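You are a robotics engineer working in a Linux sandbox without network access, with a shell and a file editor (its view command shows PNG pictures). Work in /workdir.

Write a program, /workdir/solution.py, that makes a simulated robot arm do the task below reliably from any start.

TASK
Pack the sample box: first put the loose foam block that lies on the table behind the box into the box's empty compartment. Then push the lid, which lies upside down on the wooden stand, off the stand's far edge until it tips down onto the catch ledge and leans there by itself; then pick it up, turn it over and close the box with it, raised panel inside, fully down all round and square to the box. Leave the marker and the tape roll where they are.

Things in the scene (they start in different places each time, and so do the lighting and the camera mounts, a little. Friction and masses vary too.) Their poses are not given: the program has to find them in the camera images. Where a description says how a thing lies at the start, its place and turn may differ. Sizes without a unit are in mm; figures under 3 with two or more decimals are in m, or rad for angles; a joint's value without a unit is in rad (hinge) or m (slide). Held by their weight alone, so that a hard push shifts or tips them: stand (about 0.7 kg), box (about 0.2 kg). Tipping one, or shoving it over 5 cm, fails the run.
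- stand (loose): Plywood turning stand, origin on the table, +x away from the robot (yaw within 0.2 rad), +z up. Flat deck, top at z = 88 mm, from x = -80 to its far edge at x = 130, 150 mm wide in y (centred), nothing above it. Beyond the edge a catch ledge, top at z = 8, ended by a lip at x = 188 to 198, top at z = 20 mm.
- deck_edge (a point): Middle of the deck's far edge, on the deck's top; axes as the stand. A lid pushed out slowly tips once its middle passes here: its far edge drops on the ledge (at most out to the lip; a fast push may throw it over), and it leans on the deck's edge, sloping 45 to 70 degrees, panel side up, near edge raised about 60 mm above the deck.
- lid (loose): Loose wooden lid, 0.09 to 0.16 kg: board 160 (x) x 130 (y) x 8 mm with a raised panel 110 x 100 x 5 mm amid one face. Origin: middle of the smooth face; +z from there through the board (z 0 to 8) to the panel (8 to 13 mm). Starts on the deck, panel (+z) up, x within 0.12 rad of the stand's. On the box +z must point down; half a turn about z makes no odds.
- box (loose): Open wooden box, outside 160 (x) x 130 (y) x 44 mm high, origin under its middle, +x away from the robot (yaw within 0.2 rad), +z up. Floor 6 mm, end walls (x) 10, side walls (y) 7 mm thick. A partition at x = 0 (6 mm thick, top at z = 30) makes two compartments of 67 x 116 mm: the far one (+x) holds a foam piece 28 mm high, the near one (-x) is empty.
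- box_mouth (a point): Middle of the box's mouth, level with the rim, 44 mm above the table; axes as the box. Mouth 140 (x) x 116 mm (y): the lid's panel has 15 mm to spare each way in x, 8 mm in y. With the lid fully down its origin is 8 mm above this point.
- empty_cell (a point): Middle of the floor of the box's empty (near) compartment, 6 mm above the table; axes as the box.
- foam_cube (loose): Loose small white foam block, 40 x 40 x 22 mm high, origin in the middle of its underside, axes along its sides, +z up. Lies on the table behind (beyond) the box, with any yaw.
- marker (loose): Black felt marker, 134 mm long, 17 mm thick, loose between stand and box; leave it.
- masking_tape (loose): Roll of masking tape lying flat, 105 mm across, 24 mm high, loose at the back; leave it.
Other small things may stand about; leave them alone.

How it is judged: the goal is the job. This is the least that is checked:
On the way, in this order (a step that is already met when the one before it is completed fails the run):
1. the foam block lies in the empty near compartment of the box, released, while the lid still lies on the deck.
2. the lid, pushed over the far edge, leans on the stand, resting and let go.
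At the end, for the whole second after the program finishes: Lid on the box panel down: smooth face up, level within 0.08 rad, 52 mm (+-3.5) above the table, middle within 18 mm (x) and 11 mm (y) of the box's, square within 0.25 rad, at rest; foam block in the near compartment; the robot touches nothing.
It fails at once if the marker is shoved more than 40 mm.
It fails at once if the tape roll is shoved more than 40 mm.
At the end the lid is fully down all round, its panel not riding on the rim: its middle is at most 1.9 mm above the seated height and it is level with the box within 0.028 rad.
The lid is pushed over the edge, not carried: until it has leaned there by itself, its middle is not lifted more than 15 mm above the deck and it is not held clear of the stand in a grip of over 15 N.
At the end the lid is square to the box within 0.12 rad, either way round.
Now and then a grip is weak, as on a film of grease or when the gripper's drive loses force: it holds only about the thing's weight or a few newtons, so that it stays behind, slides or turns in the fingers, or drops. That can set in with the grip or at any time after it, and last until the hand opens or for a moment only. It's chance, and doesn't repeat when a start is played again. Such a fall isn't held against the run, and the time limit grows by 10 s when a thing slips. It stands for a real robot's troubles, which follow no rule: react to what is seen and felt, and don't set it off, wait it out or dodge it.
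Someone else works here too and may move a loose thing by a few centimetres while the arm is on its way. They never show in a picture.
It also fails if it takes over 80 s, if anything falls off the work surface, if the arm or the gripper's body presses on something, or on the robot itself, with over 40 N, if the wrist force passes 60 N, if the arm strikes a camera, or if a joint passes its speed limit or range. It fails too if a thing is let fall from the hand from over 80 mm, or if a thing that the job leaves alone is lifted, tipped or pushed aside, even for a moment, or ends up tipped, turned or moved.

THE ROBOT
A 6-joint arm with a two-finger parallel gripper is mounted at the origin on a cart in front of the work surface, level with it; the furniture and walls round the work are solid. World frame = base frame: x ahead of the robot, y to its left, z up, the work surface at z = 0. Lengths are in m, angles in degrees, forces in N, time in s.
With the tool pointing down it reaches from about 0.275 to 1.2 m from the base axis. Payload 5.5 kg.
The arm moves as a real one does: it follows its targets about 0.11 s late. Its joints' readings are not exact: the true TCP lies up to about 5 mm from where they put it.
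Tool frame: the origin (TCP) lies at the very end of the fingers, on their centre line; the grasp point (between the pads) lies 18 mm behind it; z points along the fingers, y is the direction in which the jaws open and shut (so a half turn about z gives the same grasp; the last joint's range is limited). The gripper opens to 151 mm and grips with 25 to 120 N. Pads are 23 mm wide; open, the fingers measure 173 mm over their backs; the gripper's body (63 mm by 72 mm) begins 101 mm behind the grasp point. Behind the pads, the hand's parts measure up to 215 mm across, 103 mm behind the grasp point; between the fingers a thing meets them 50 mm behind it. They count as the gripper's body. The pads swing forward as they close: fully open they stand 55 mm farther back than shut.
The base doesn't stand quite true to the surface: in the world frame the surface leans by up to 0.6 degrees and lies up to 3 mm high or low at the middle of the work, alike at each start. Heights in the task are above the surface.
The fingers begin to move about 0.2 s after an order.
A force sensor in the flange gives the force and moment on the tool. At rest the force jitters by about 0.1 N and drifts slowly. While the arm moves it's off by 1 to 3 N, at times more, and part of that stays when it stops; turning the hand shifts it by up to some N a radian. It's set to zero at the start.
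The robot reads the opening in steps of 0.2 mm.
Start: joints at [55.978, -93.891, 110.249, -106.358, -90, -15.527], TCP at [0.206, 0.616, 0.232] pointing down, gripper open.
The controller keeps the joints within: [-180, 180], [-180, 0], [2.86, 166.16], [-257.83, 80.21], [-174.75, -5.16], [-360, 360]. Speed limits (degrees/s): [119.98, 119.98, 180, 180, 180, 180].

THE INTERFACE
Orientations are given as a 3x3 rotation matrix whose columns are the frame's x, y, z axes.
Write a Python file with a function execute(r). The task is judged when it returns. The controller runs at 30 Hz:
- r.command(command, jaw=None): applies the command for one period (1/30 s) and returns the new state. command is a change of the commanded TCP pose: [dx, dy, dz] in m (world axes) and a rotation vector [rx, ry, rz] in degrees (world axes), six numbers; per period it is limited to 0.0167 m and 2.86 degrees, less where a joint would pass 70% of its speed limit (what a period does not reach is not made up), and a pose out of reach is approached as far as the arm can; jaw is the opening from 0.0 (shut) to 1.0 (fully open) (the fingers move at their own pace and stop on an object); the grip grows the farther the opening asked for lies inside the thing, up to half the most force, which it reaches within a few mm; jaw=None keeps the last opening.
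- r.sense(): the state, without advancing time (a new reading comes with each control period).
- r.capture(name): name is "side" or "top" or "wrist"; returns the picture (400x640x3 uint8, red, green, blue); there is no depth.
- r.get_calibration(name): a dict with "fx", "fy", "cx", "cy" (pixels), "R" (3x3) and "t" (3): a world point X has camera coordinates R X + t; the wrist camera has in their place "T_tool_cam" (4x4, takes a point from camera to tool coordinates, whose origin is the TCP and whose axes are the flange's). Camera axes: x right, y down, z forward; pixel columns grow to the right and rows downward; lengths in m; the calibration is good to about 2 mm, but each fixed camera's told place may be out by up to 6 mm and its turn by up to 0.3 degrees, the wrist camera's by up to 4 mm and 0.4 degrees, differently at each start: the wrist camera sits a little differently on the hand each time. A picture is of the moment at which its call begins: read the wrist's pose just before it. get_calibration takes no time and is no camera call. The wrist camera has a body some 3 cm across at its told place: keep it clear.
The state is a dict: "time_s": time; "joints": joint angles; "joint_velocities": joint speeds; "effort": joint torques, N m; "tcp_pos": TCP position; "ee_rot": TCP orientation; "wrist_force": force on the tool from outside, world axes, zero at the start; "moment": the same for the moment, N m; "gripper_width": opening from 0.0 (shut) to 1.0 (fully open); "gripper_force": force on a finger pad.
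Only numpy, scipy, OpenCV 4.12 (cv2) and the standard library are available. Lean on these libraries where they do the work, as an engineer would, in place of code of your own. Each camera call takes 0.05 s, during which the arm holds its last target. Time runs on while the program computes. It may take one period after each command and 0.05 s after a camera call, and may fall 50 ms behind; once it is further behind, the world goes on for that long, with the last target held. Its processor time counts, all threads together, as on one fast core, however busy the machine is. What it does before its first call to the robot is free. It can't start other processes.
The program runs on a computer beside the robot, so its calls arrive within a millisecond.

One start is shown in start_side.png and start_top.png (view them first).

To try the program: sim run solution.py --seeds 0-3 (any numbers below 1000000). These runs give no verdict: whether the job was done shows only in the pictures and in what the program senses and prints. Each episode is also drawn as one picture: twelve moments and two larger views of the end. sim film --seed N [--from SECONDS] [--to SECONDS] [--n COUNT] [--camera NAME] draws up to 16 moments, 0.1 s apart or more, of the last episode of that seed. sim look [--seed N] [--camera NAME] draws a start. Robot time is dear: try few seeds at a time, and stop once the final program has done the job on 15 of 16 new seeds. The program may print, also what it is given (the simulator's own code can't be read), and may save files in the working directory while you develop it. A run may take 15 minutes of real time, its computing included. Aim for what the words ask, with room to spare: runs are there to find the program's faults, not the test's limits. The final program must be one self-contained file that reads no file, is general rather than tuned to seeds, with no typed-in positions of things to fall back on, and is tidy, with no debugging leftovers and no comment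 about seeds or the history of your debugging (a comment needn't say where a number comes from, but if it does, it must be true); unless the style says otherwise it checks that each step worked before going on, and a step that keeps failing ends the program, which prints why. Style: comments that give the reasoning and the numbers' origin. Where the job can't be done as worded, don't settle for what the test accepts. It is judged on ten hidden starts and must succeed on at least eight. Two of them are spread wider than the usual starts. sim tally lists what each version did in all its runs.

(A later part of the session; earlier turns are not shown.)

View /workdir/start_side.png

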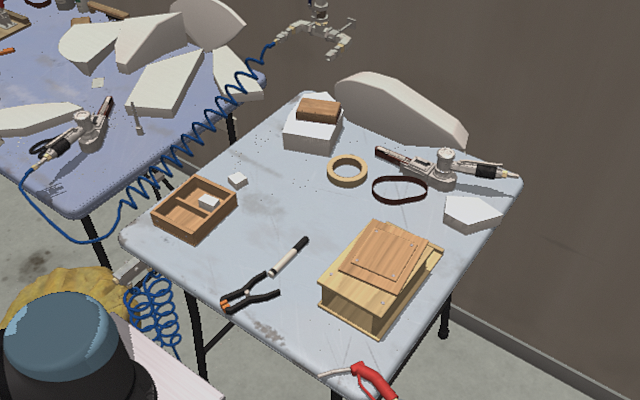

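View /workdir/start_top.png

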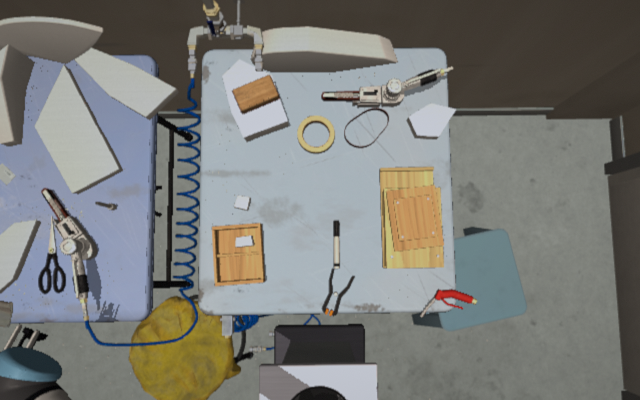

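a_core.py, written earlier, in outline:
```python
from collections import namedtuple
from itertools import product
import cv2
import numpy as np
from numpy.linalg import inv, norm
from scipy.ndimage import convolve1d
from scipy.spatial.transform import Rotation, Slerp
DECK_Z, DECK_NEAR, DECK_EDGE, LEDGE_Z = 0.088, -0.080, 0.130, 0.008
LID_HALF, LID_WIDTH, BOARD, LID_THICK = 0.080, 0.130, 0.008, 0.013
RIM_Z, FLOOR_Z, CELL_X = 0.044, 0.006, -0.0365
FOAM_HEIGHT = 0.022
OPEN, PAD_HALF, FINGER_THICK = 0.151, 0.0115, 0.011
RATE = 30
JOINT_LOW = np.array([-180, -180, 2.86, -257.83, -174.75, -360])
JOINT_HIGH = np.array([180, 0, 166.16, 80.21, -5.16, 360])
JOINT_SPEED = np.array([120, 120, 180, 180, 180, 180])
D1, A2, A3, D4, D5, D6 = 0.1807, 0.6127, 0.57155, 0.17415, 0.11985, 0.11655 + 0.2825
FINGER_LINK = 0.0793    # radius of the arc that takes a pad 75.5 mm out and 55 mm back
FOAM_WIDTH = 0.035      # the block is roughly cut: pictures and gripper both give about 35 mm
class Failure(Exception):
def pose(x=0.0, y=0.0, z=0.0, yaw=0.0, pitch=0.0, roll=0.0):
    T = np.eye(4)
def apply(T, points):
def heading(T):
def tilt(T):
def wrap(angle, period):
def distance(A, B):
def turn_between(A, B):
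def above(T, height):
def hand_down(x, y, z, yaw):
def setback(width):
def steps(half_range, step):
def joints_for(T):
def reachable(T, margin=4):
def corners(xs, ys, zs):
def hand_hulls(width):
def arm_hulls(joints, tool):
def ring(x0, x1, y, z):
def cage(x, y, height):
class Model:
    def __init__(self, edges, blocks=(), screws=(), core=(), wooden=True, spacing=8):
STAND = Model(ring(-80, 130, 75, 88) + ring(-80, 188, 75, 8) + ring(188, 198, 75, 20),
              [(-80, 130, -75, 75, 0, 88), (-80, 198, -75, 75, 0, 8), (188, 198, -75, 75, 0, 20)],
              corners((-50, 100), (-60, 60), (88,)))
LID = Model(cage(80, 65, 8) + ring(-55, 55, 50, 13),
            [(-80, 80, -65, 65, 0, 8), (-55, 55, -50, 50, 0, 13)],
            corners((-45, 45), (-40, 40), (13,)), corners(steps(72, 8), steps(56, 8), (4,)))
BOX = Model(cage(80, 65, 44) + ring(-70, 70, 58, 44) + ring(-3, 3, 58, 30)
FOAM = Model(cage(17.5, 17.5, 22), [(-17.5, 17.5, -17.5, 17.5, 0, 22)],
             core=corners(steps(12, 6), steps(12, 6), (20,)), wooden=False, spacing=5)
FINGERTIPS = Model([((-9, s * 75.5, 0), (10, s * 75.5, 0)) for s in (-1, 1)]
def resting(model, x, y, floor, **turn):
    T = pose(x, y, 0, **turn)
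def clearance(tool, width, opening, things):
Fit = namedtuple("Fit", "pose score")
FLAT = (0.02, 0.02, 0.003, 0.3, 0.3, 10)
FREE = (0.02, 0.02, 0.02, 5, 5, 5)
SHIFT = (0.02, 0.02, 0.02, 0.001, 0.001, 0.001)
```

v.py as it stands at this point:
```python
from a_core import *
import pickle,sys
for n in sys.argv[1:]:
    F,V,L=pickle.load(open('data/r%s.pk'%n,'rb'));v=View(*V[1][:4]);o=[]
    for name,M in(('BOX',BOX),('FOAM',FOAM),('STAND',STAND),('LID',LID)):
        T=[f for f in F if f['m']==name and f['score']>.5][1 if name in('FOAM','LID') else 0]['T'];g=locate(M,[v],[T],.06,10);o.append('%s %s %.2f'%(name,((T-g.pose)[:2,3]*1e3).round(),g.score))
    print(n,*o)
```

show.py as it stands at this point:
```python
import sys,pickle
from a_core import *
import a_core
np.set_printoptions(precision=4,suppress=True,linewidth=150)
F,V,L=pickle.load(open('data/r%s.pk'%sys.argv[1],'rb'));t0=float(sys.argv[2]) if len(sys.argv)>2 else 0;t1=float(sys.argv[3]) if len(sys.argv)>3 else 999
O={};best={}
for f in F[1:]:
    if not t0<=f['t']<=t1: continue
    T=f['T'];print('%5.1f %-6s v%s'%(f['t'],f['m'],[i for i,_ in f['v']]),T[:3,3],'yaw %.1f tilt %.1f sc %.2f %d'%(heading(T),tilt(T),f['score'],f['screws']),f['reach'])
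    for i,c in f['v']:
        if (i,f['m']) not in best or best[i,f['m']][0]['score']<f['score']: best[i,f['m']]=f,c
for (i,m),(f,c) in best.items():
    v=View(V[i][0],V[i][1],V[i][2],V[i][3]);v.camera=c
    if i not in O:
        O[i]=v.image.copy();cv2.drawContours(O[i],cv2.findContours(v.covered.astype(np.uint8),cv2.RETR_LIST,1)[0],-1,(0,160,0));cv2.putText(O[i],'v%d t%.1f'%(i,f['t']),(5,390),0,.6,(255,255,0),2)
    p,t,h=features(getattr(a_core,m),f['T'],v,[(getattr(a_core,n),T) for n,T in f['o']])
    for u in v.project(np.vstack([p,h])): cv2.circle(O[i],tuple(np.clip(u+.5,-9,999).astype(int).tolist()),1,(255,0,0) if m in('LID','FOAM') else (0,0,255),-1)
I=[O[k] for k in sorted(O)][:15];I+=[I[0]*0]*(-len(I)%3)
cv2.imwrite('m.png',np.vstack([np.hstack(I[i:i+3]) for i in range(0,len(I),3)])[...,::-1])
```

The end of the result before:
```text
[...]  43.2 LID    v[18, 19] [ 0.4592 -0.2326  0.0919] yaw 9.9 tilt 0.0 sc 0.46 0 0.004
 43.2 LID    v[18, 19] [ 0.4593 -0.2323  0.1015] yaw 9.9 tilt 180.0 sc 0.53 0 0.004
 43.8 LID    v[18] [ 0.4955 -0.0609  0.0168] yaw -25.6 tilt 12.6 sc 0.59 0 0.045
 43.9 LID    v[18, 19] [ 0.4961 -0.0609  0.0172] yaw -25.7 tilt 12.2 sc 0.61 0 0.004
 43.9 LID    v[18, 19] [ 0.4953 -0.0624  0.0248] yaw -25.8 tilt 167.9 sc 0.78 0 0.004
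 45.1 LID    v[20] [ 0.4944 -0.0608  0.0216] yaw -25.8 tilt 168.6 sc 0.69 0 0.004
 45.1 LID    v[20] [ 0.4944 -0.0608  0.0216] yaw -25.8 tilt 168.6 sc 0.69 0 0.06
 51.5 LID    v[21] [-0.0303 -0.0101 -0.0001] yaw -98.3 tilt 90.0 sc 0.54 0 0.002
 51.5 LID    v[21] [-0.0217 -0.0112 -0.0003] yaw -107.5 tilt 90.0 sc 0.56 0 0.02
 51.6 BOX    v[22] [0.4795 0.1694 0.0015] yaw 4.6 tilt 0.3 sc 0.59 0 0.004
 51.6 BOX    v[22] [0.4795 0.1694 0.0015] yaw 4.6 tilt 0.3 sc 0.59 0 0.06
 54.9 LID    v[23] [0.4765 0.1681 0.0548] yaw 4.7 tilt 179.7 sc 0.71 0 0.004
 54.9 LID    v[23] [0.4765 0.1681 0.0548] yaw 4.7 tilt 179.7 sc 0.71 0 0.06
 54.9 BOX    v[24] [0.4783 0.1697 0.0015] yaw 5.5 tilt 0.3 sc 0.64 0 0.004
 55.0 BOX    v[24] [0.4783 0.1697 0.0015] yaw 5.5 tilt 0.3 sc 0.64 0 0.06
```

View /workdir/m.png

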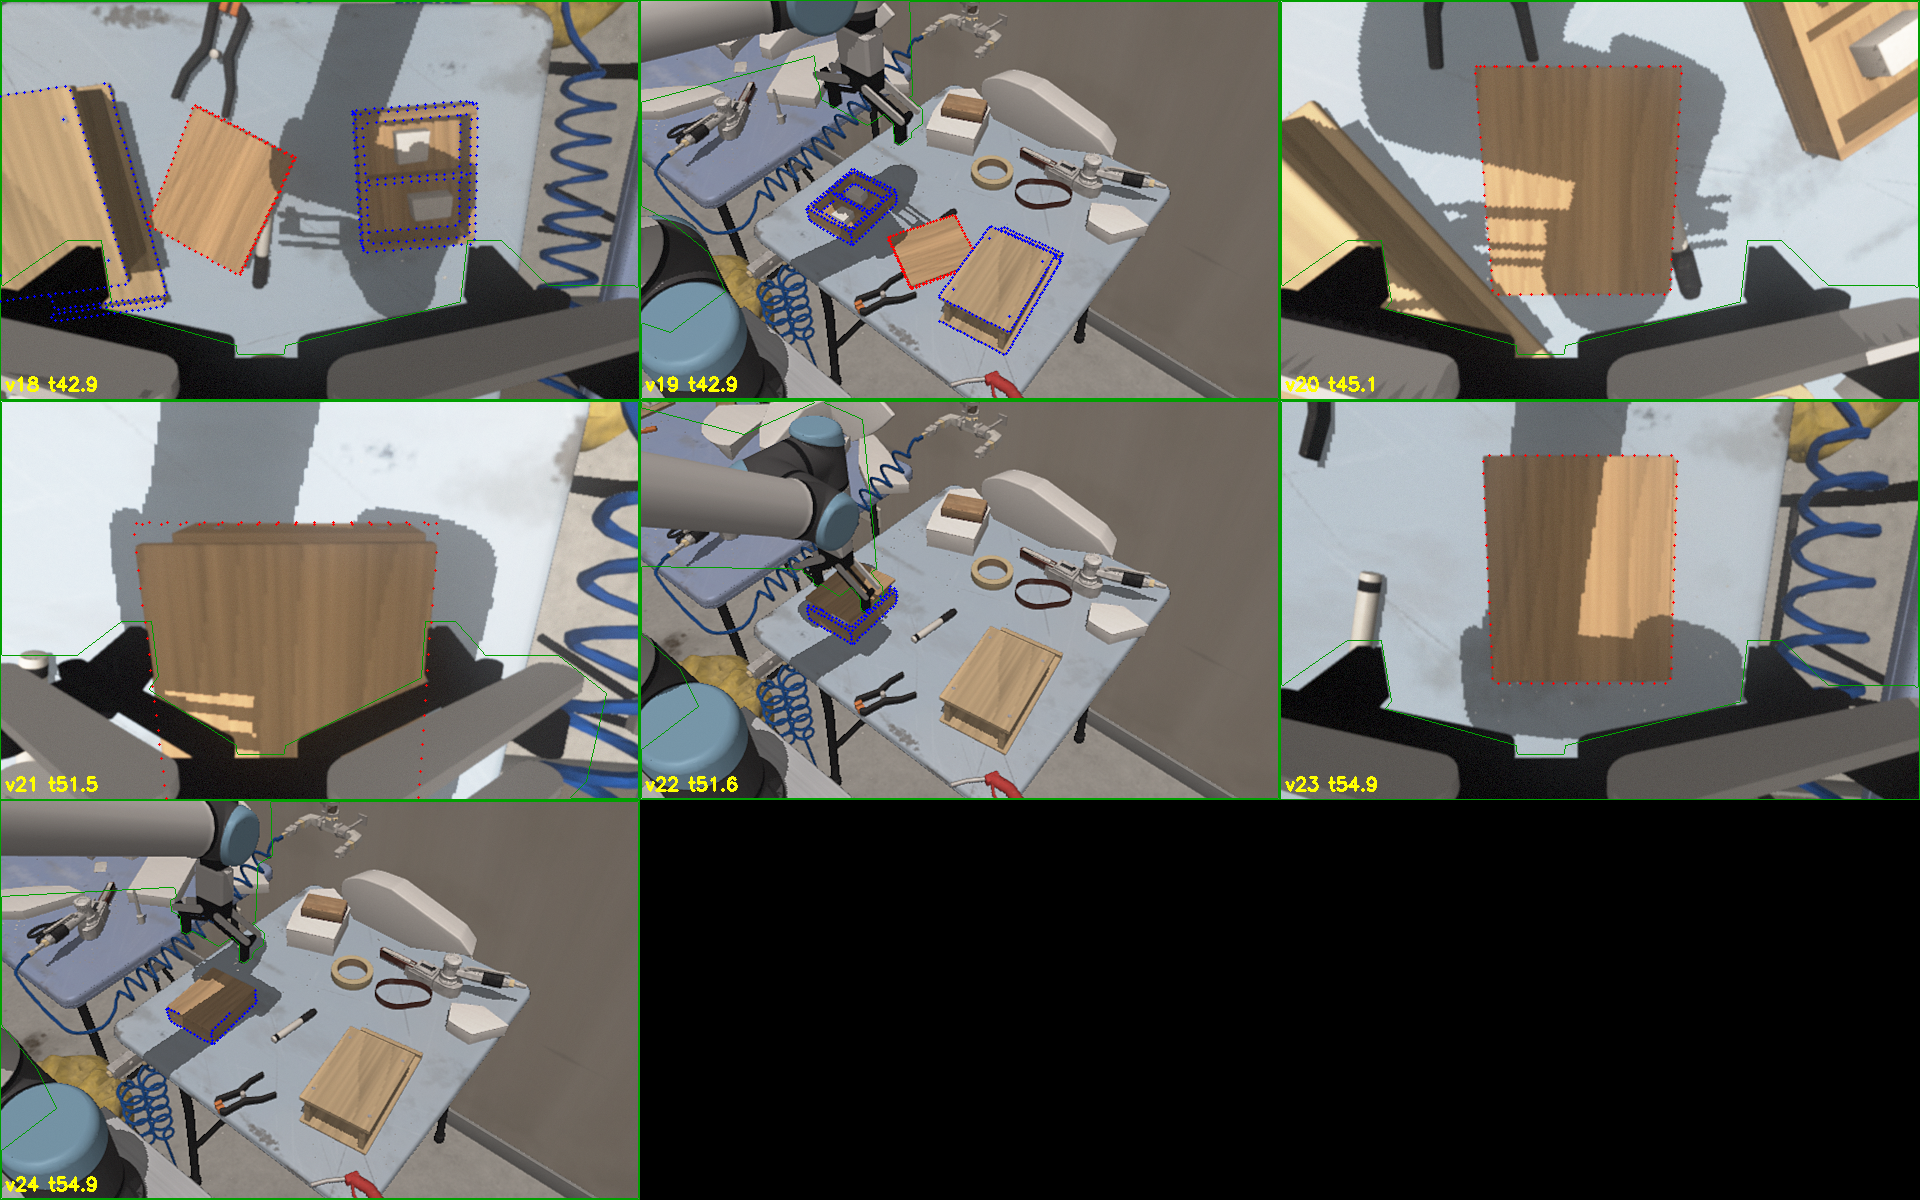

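```bash
cd /workdir; cat > v.py <<'E'
from a_core import *
import pickle,sys
for n in range(5,18):
    F,V,L=pickle.load(open('data/r%s.pk'%n,'rb'))
    p=[s['tcp_pos'] for s in L if abs(s['gripper_width']*151-80)<.5 and s['gripper_force']>1];deck=p[0][2]+setback(.08) if p else np.nan
    lid=[f['T'][2,3] for f in F if f['m']=='LID' and tilt(f['T'])>170 and f['T'][2,3]>.09][:4:2]
    up=[f['T'][2,3] for f in F if f['m']=='LID'][:2]
    c=[s['tcp_pos'][2]+setback(.13) for a,s in zip(L,L[1:]) if s['ee_rot'][2,2]<-.99 and s['gripper_width']>.8 and a['gripper_force']<5<s['gripper_force']][:1]
    w=[s['gripper_width']*151 for s in L if s['ee_rot'][2,2]<-.999 and s['gripper_force']>90 and s['tcp_pos'][2]<.1]
    h=[f['T'][1,3] for f in F if f['m']=='LID' and abs(f['T'][0,3])<.01][:1]
    print(n,'deck %.1f'%(deck*1e3),'up',np.round((np.array(up)-deck)*1e3,1),'down',np.round((np.array(lid)-deck-.013)*1e3,1),'engage',np.round((deck+.013-np.array(c))*1e3,1),'w %.1f'%np.median(w),'seen',np.round(np.array(h)*1e3+11,1))
E
python3 v.py; python3 show.py 15 26 60
```

View /workdir/m.png

```text
5 deck 89.2 up [1.5 0.5] down [-0.6 -1.6] engage [6.7] w 127.7 seen [3.2]
6 deck 88.8 up [0.7 0.7] down [-1.2 -2.6] engage [7.6] w 127.7 seen [4.6]
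7 deck 88.8 up [1.9 0.4] down [-0.2 -1.1] engage [6.2] w 127.7 seen [4.7]
8 deck 89.4 up [1.4 0.3] down [-0.3 -1.9] engage [6.9] w 127.7 seen [3.]
9 deck 90.0 up [0.3 0.7] down [-1.1 -1.6] engage [6.7] w 127.7 seen [3.1]
10 deck 90.4 up [ 0.9 -0.1] down [-0.7 -1.5] engage [6.6] w 127.7 seen [3.4]
11 deck 89.9 up [-1.8 -1.1] down [-2.8 -2.8] engage [7.9] w 127.7 seen [4.4]
12 deck 90.4 up [ 1.5 -0.2] down [-0.9 -1.8] engage [6.7] w 127.7 seen [3.1]
13 deck 90.8 up [-1.  -0.4] down [ 0.7 -2.2] engage [7.3] w 127.7 seen [3.1]
14 deck 90.1 up [ 0.1 -0.4] down [-1.  -2.2] engage [7.3] w 127.0 seen []
15 deck 89.7 up [3.8 4.2] down [2.4 2. ] engage [3.] w 127.0 seen [10.2]
16 deck 89.4 up [3.8 3.5] down [2.5 1. ] engage [4.] w 127.2 seen [3.5]
17 deck 89.9 up [ 1.2 -0. ] down [-1.6 -1.3] engage [6.4] w 127.7 seen [3.1]
 26.5 STAND  v[12, 13] [0.4995 0.1823 0.0027] yaw -11.4 tilt 0.3 sc 0.87 0 0.004
 26.6 STAND  v[12, 13] [0.4995 0.1823 0.0027] yaw -11.3 tilt 0.3 sc 0.88 0 0.06
 26.6 LID    v[12] [0.6324 0.159  0.0768] yaw -14.2 tilt 54.2 sc 0.66 0 (0.002, 0.04)
 27.4 STAND  v[14, 15] [0.4991 0.1818 0.0027] yaw -10.5 tilt 0.2 sc 0.77 0 0.004
 27.6 STAND  v[14, 15] [0.4991 0.1818 0.0027] yaw -10.5 tilt 0.2 sc 0.77 0 0.06
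 27.6 LID    v[14] [0.6316 0.1593 0.0772] yaw -13.9 tilt 55.6 sc 0.69 0 (0.002, 0.04)
 32.7 LID    v[16] [ 0.0283 -0.0516 -0.    ] yaw -136.6 tilt 90.0 sc -0.24 0 0.002
 32.8 LID    v[16] [ 0.0166 -0.0653 -0.0009] yaw -158.8 tilt 90.0 sc 0.60 0 0.02
 34.1 LID    v[17] [ 0.0163 -0.0666 -0.0013] yaw -147.6 tilt 89.9 sc 0.60 0 0.002
 34.1 LID    v[17] [ 0.0165 -0.0656 -0.0013] yaw -148.6 tilt 89.9 sc 0.60 0 0.02
 38.8 LID    v[18] [0.5324 0.1706 0.1052] yaw -67.3 tilt 179.9 sc 0.33 0 0.004
 38.8 LID    v[18] [0.537  0.1596 0.106 ] yaw -67.4 tilt 179.9 sc 0.64 0 0.06
 39.7 LID    v[19] [0.5366 0.1606 0.1047] yaw -67.7 tilt 179.9 sc 0.63 0 0.004
 39.7 LID    v[19] [0.5365 0.1606 0.1044] yaw -67.7 tilt 179.9 sc 0.64 0 0.06
 45.1 STAND  v[20, 21] [0.5007 0.1802 0.0035] yaw -10.7 tilt 0.5 sc 0.85 0 0.004
 45.2 STAND  v[20, 21] [0.5007 0.1802 0.0035] yaw -10.7 tilt 0.5 sc 0.85 0 0.06
 45.2 BOX    v[20, 21] [ 0.5439 -0.1714  0.0047] yaw -4.0 tilt 0.3 sc 0.79 0 0.004
 45.2 BOX    v[20, 21] [ 0.5434 -0.1713  0.0047] yaw -3.9 tilt 0.3 sc 0.80 0 0.06
 45.3 LID    v[20, 21] [0.6395 0.1508 0.0836] yaw -10.7 tilt 60.7 sc 0.55 0 (0.002, 0.04)
 45.4 LID    v[20] [0.5382 0.1553 0.0964] yaw -68.4 tilt 0.0 sc 0.54 0 (0.1, 0.07)
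 45.4 LID    v[20, 21] [0.5382 0.1548 0.0972] yaw -68.2 tilt 0.1 sc 0.57 0 0.004
 45.5 LID    v[20, 21] [0.5377 0.155  0.1072] yaw -68.3 tilt 180.0 sc 0.68 0 0.004
 46.0 LID    v[20] [0.5785 0.1196 0.0065] yaw 21.9 tilt 0.8 sc 0.58 0 0.045
 46.0 LID    v[20, 21] [0.5791 0.1189 0.0029] yaw 22.6 tilt 3.0 sc 0.45 0 0.004
 46.0 LID    v[20, 21] [0.5791 0.1185 0.0107] yaw 22.4 tilt 177.4 sc 0.49 0 0.004
 47.5 LID    v[22] [0.5311 0.1586 0.1049] yaw -67.8 tilt 180.0 sc 0.60 0 0.004
 47.5 LID    v[22] [0.5311 0.1586 0.1048] yaw -67.8 tilt 180.0 sc 0.60 0 0.06
 48.1 LID    v[23] [0.5311 0.1587 0.1046] yaw -67.8 tilt 179.9 sc 0.60 0 0.004
 48.1 LID    v[23] [0.5311 0.1587 0.1046] yaw -67.8 tilt 179.9 sc 0.60 0 0.06
 53.1 LID    v[24] [ 0.0005 -0.0008 -0.0004] yaw -119.8 tilt 90.0 sc 0.58 0 0.002
 53.2 LID    v[24] [ 0.0005 -0.0238 -0.0006] yaw -145.3 tilt 90.0 sc 0.61 0 0.02
 53.2 BOX    v[25] [ 0.5426 -0.1703  0.0047] yaw -3.5 tilt 0.3 sc 0.74 0 0.004
 53.2 BOX    v[25] [ 0.5426 -0.1703  0.0047] yaw -3.5 tilt 0.3 sc 0.74 0 0.06
 55.8 LID    v[26] [ 0.5433 -0.1755  0.0592] yaw -4.1 tilt 179.4 sc 0.67 0 0.004
 55.8 LID    v[26] [ 0.5433 -0.1755  0.0592] yaw -4.1 tilt 179.4 sc 0.67 0 0.06
 55.8 BOX    v[27] [ 0.543  -0.1703  0.0047] yaw -3.7 tilt 0.3 sc 0.74 0 0.004
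 55.8 BOX    v[27] [ 0.543  -0.1703  0.0047] yaw -3.5 tilt 0.3 sc 0.75 0 0.06
```

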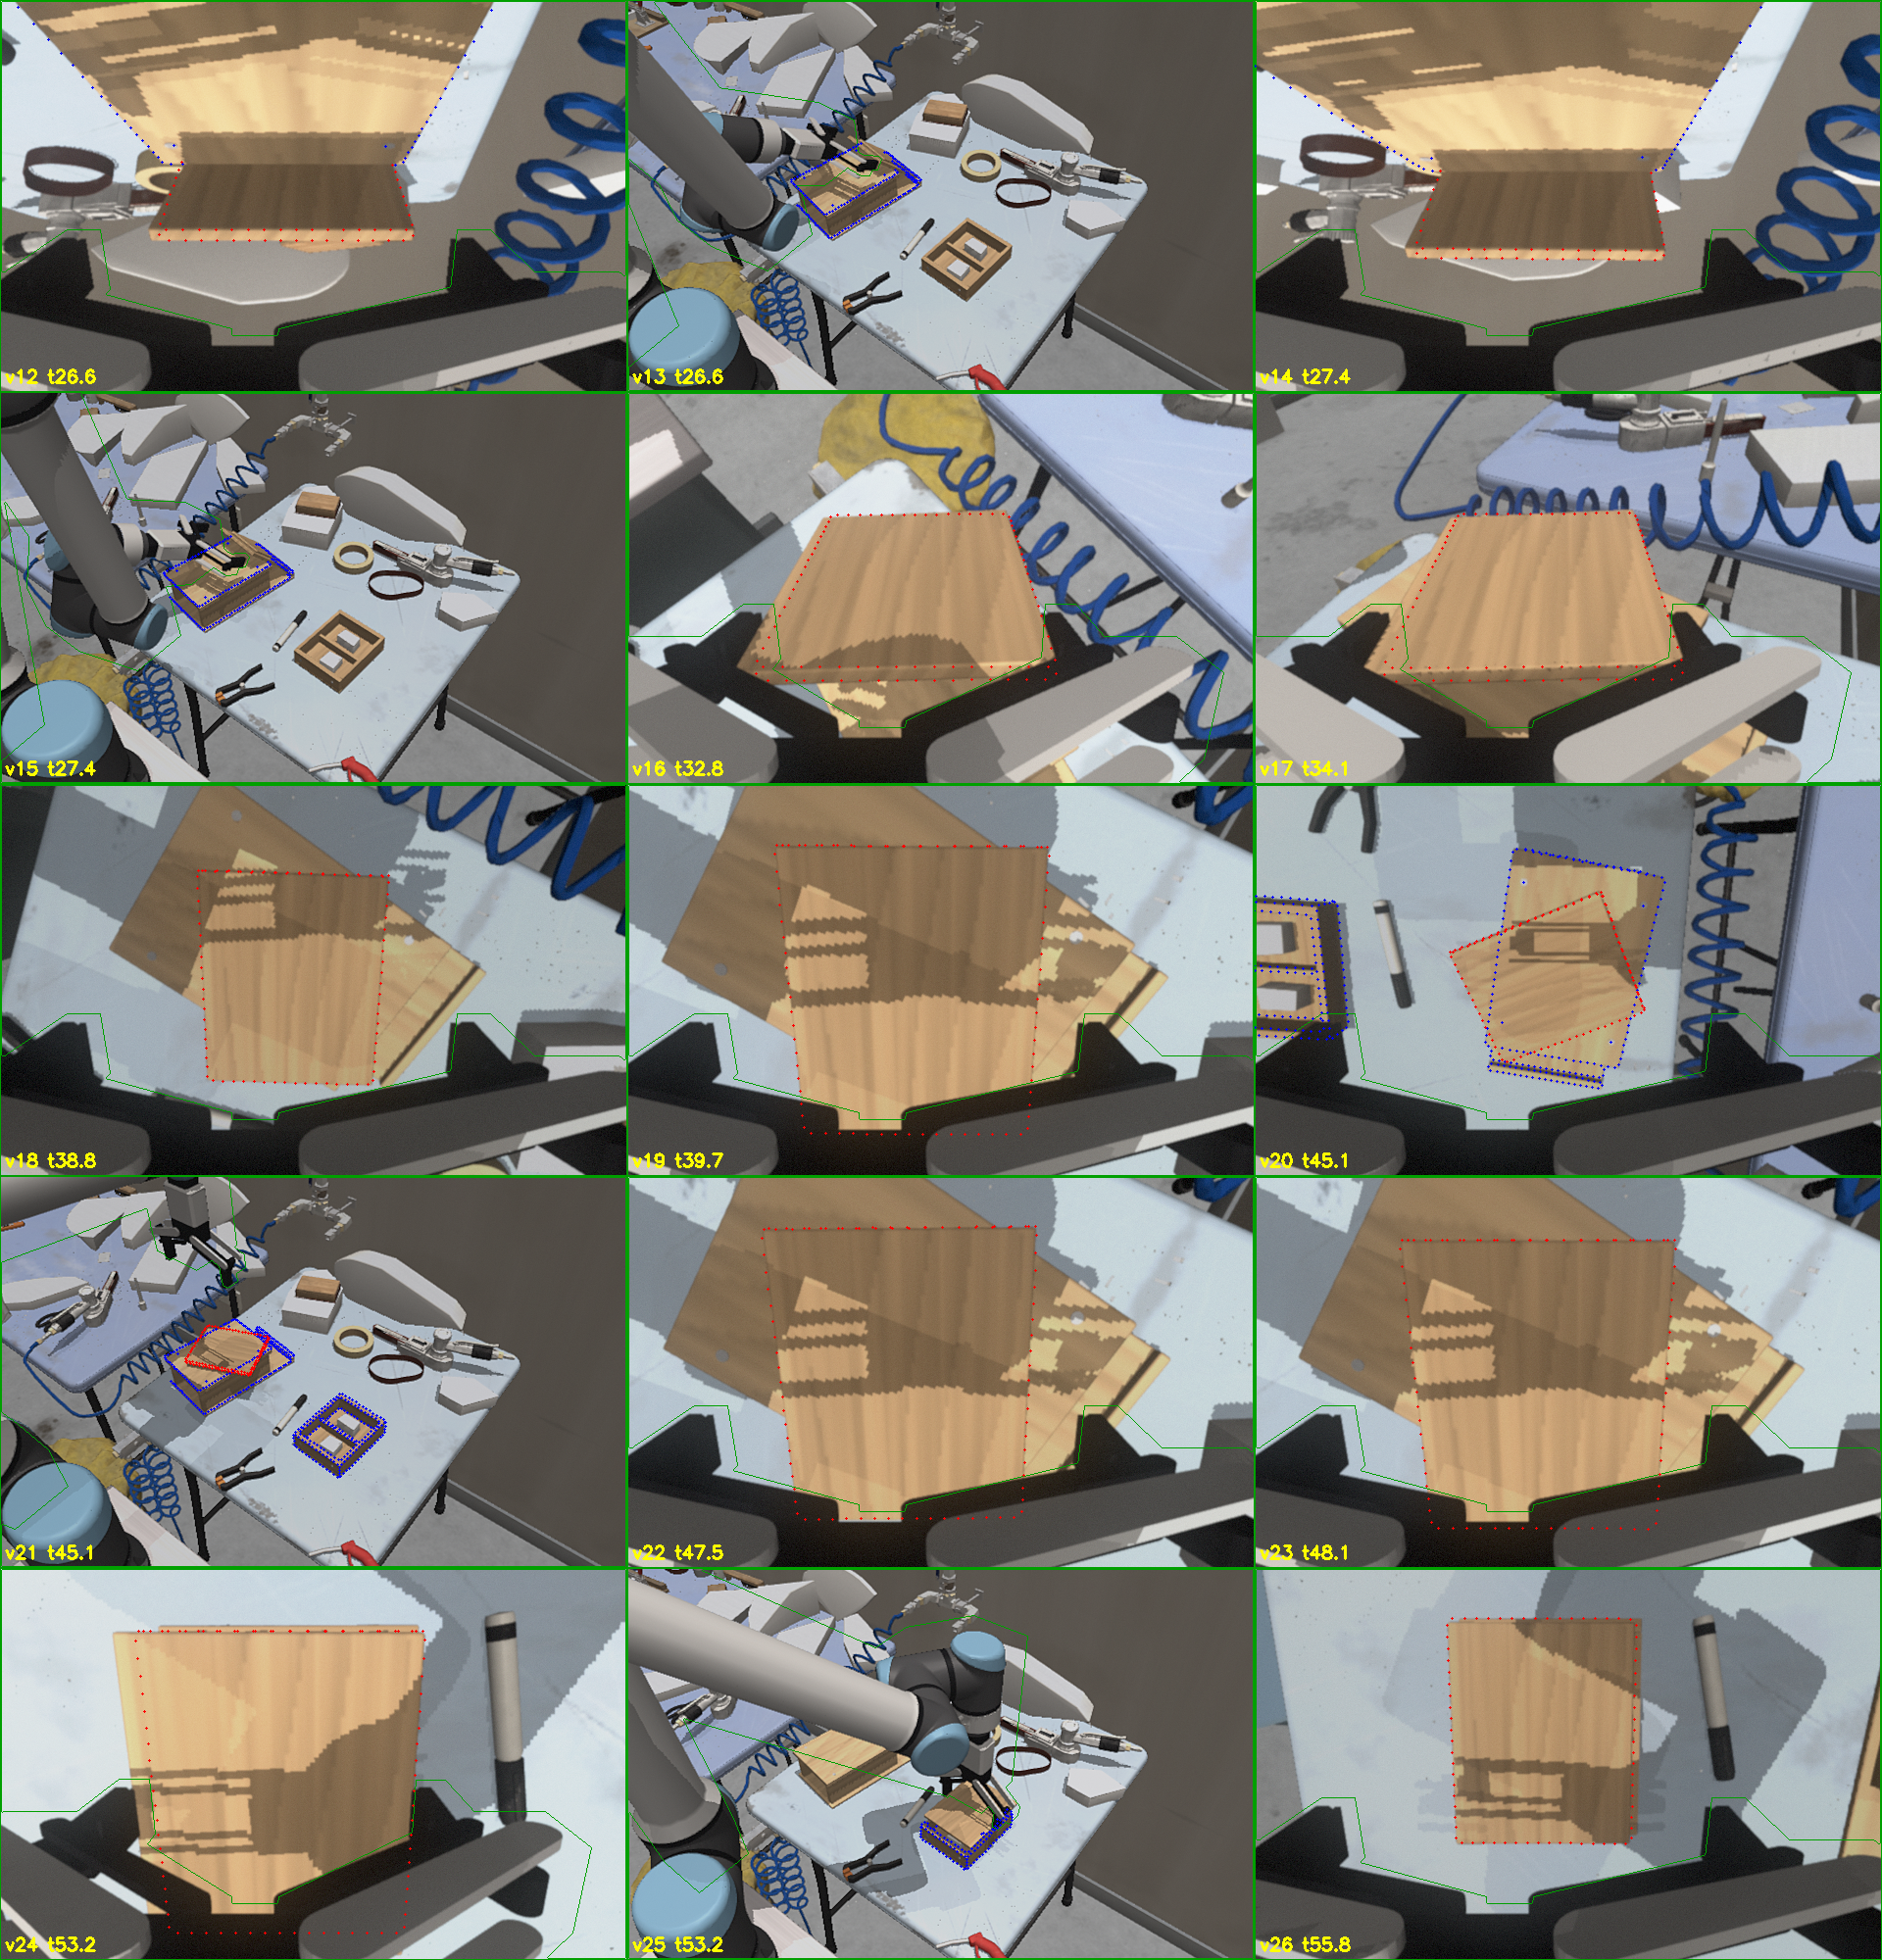

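```bash
cd /workdir; cat > v.py <<'E'
from a_core import *
import pickle,sys
O=[]
for n in range(0,18):
    F,V,L=pickle.load(open('data/r%s.pk'%n,'rb'));f=F[0];print(n,((f['T'][:3,3]+[0,0,setback(OPEN)])*1e3).round(1),round(f['score'],2))
    if n in(5,11,15,16):
        v=View(*V[0][:4]);im=cv2.resize(v.image[200:330,20:560]*3,None,fx=3,fy=3)
        for u in v.project(apply(f['T'],FINGERTIPS.points)):cv2.circle(im,tuple(((u-[19.5,199.5])*3).astype(int).tolist()),1,(0,0,255),-1)
        O.append(im)
cv2.imwrite('m.png',np.vstack(O))
E
python3 v.py
```

View /workdir/m.png

```text
0 [-3.   0.3 -2.1] 0.69
1 [-2.5 -3.3 -1.4] 0.63
2 [-0.3 -0.6 -2.5] 0.69
3 [-3.7  0.2 -0.1] 0.69
4 [-0.4 -0.6  2.3] 0.67
5 [2.3 0.5 1. ] 0.7
6 [-0.6  0.5 -3.6] 0.69
7 [-1.7 -1.7 -1.5] 0.66
8 [-1.  -1.5 -1.7] 0.68
9 [-3.  -3.3  1.1] 0.69
10 [-0.3  1.1 -1.7] 0.61
11 [-3.7  1.   0.6] 0.7
12 [ 0.9 -1.  -3.3] 0.7
13 [-0.5  1.7 -2.4] 0.65
14 [-2.   0.2 -1.5] 0.62
15 [ 0.  -4.3 -3.2] 0.6
16 [-2.6 -1.1 -2.8] 0.59
17 [ 1.8 -1.  -3.1] 0.71
```

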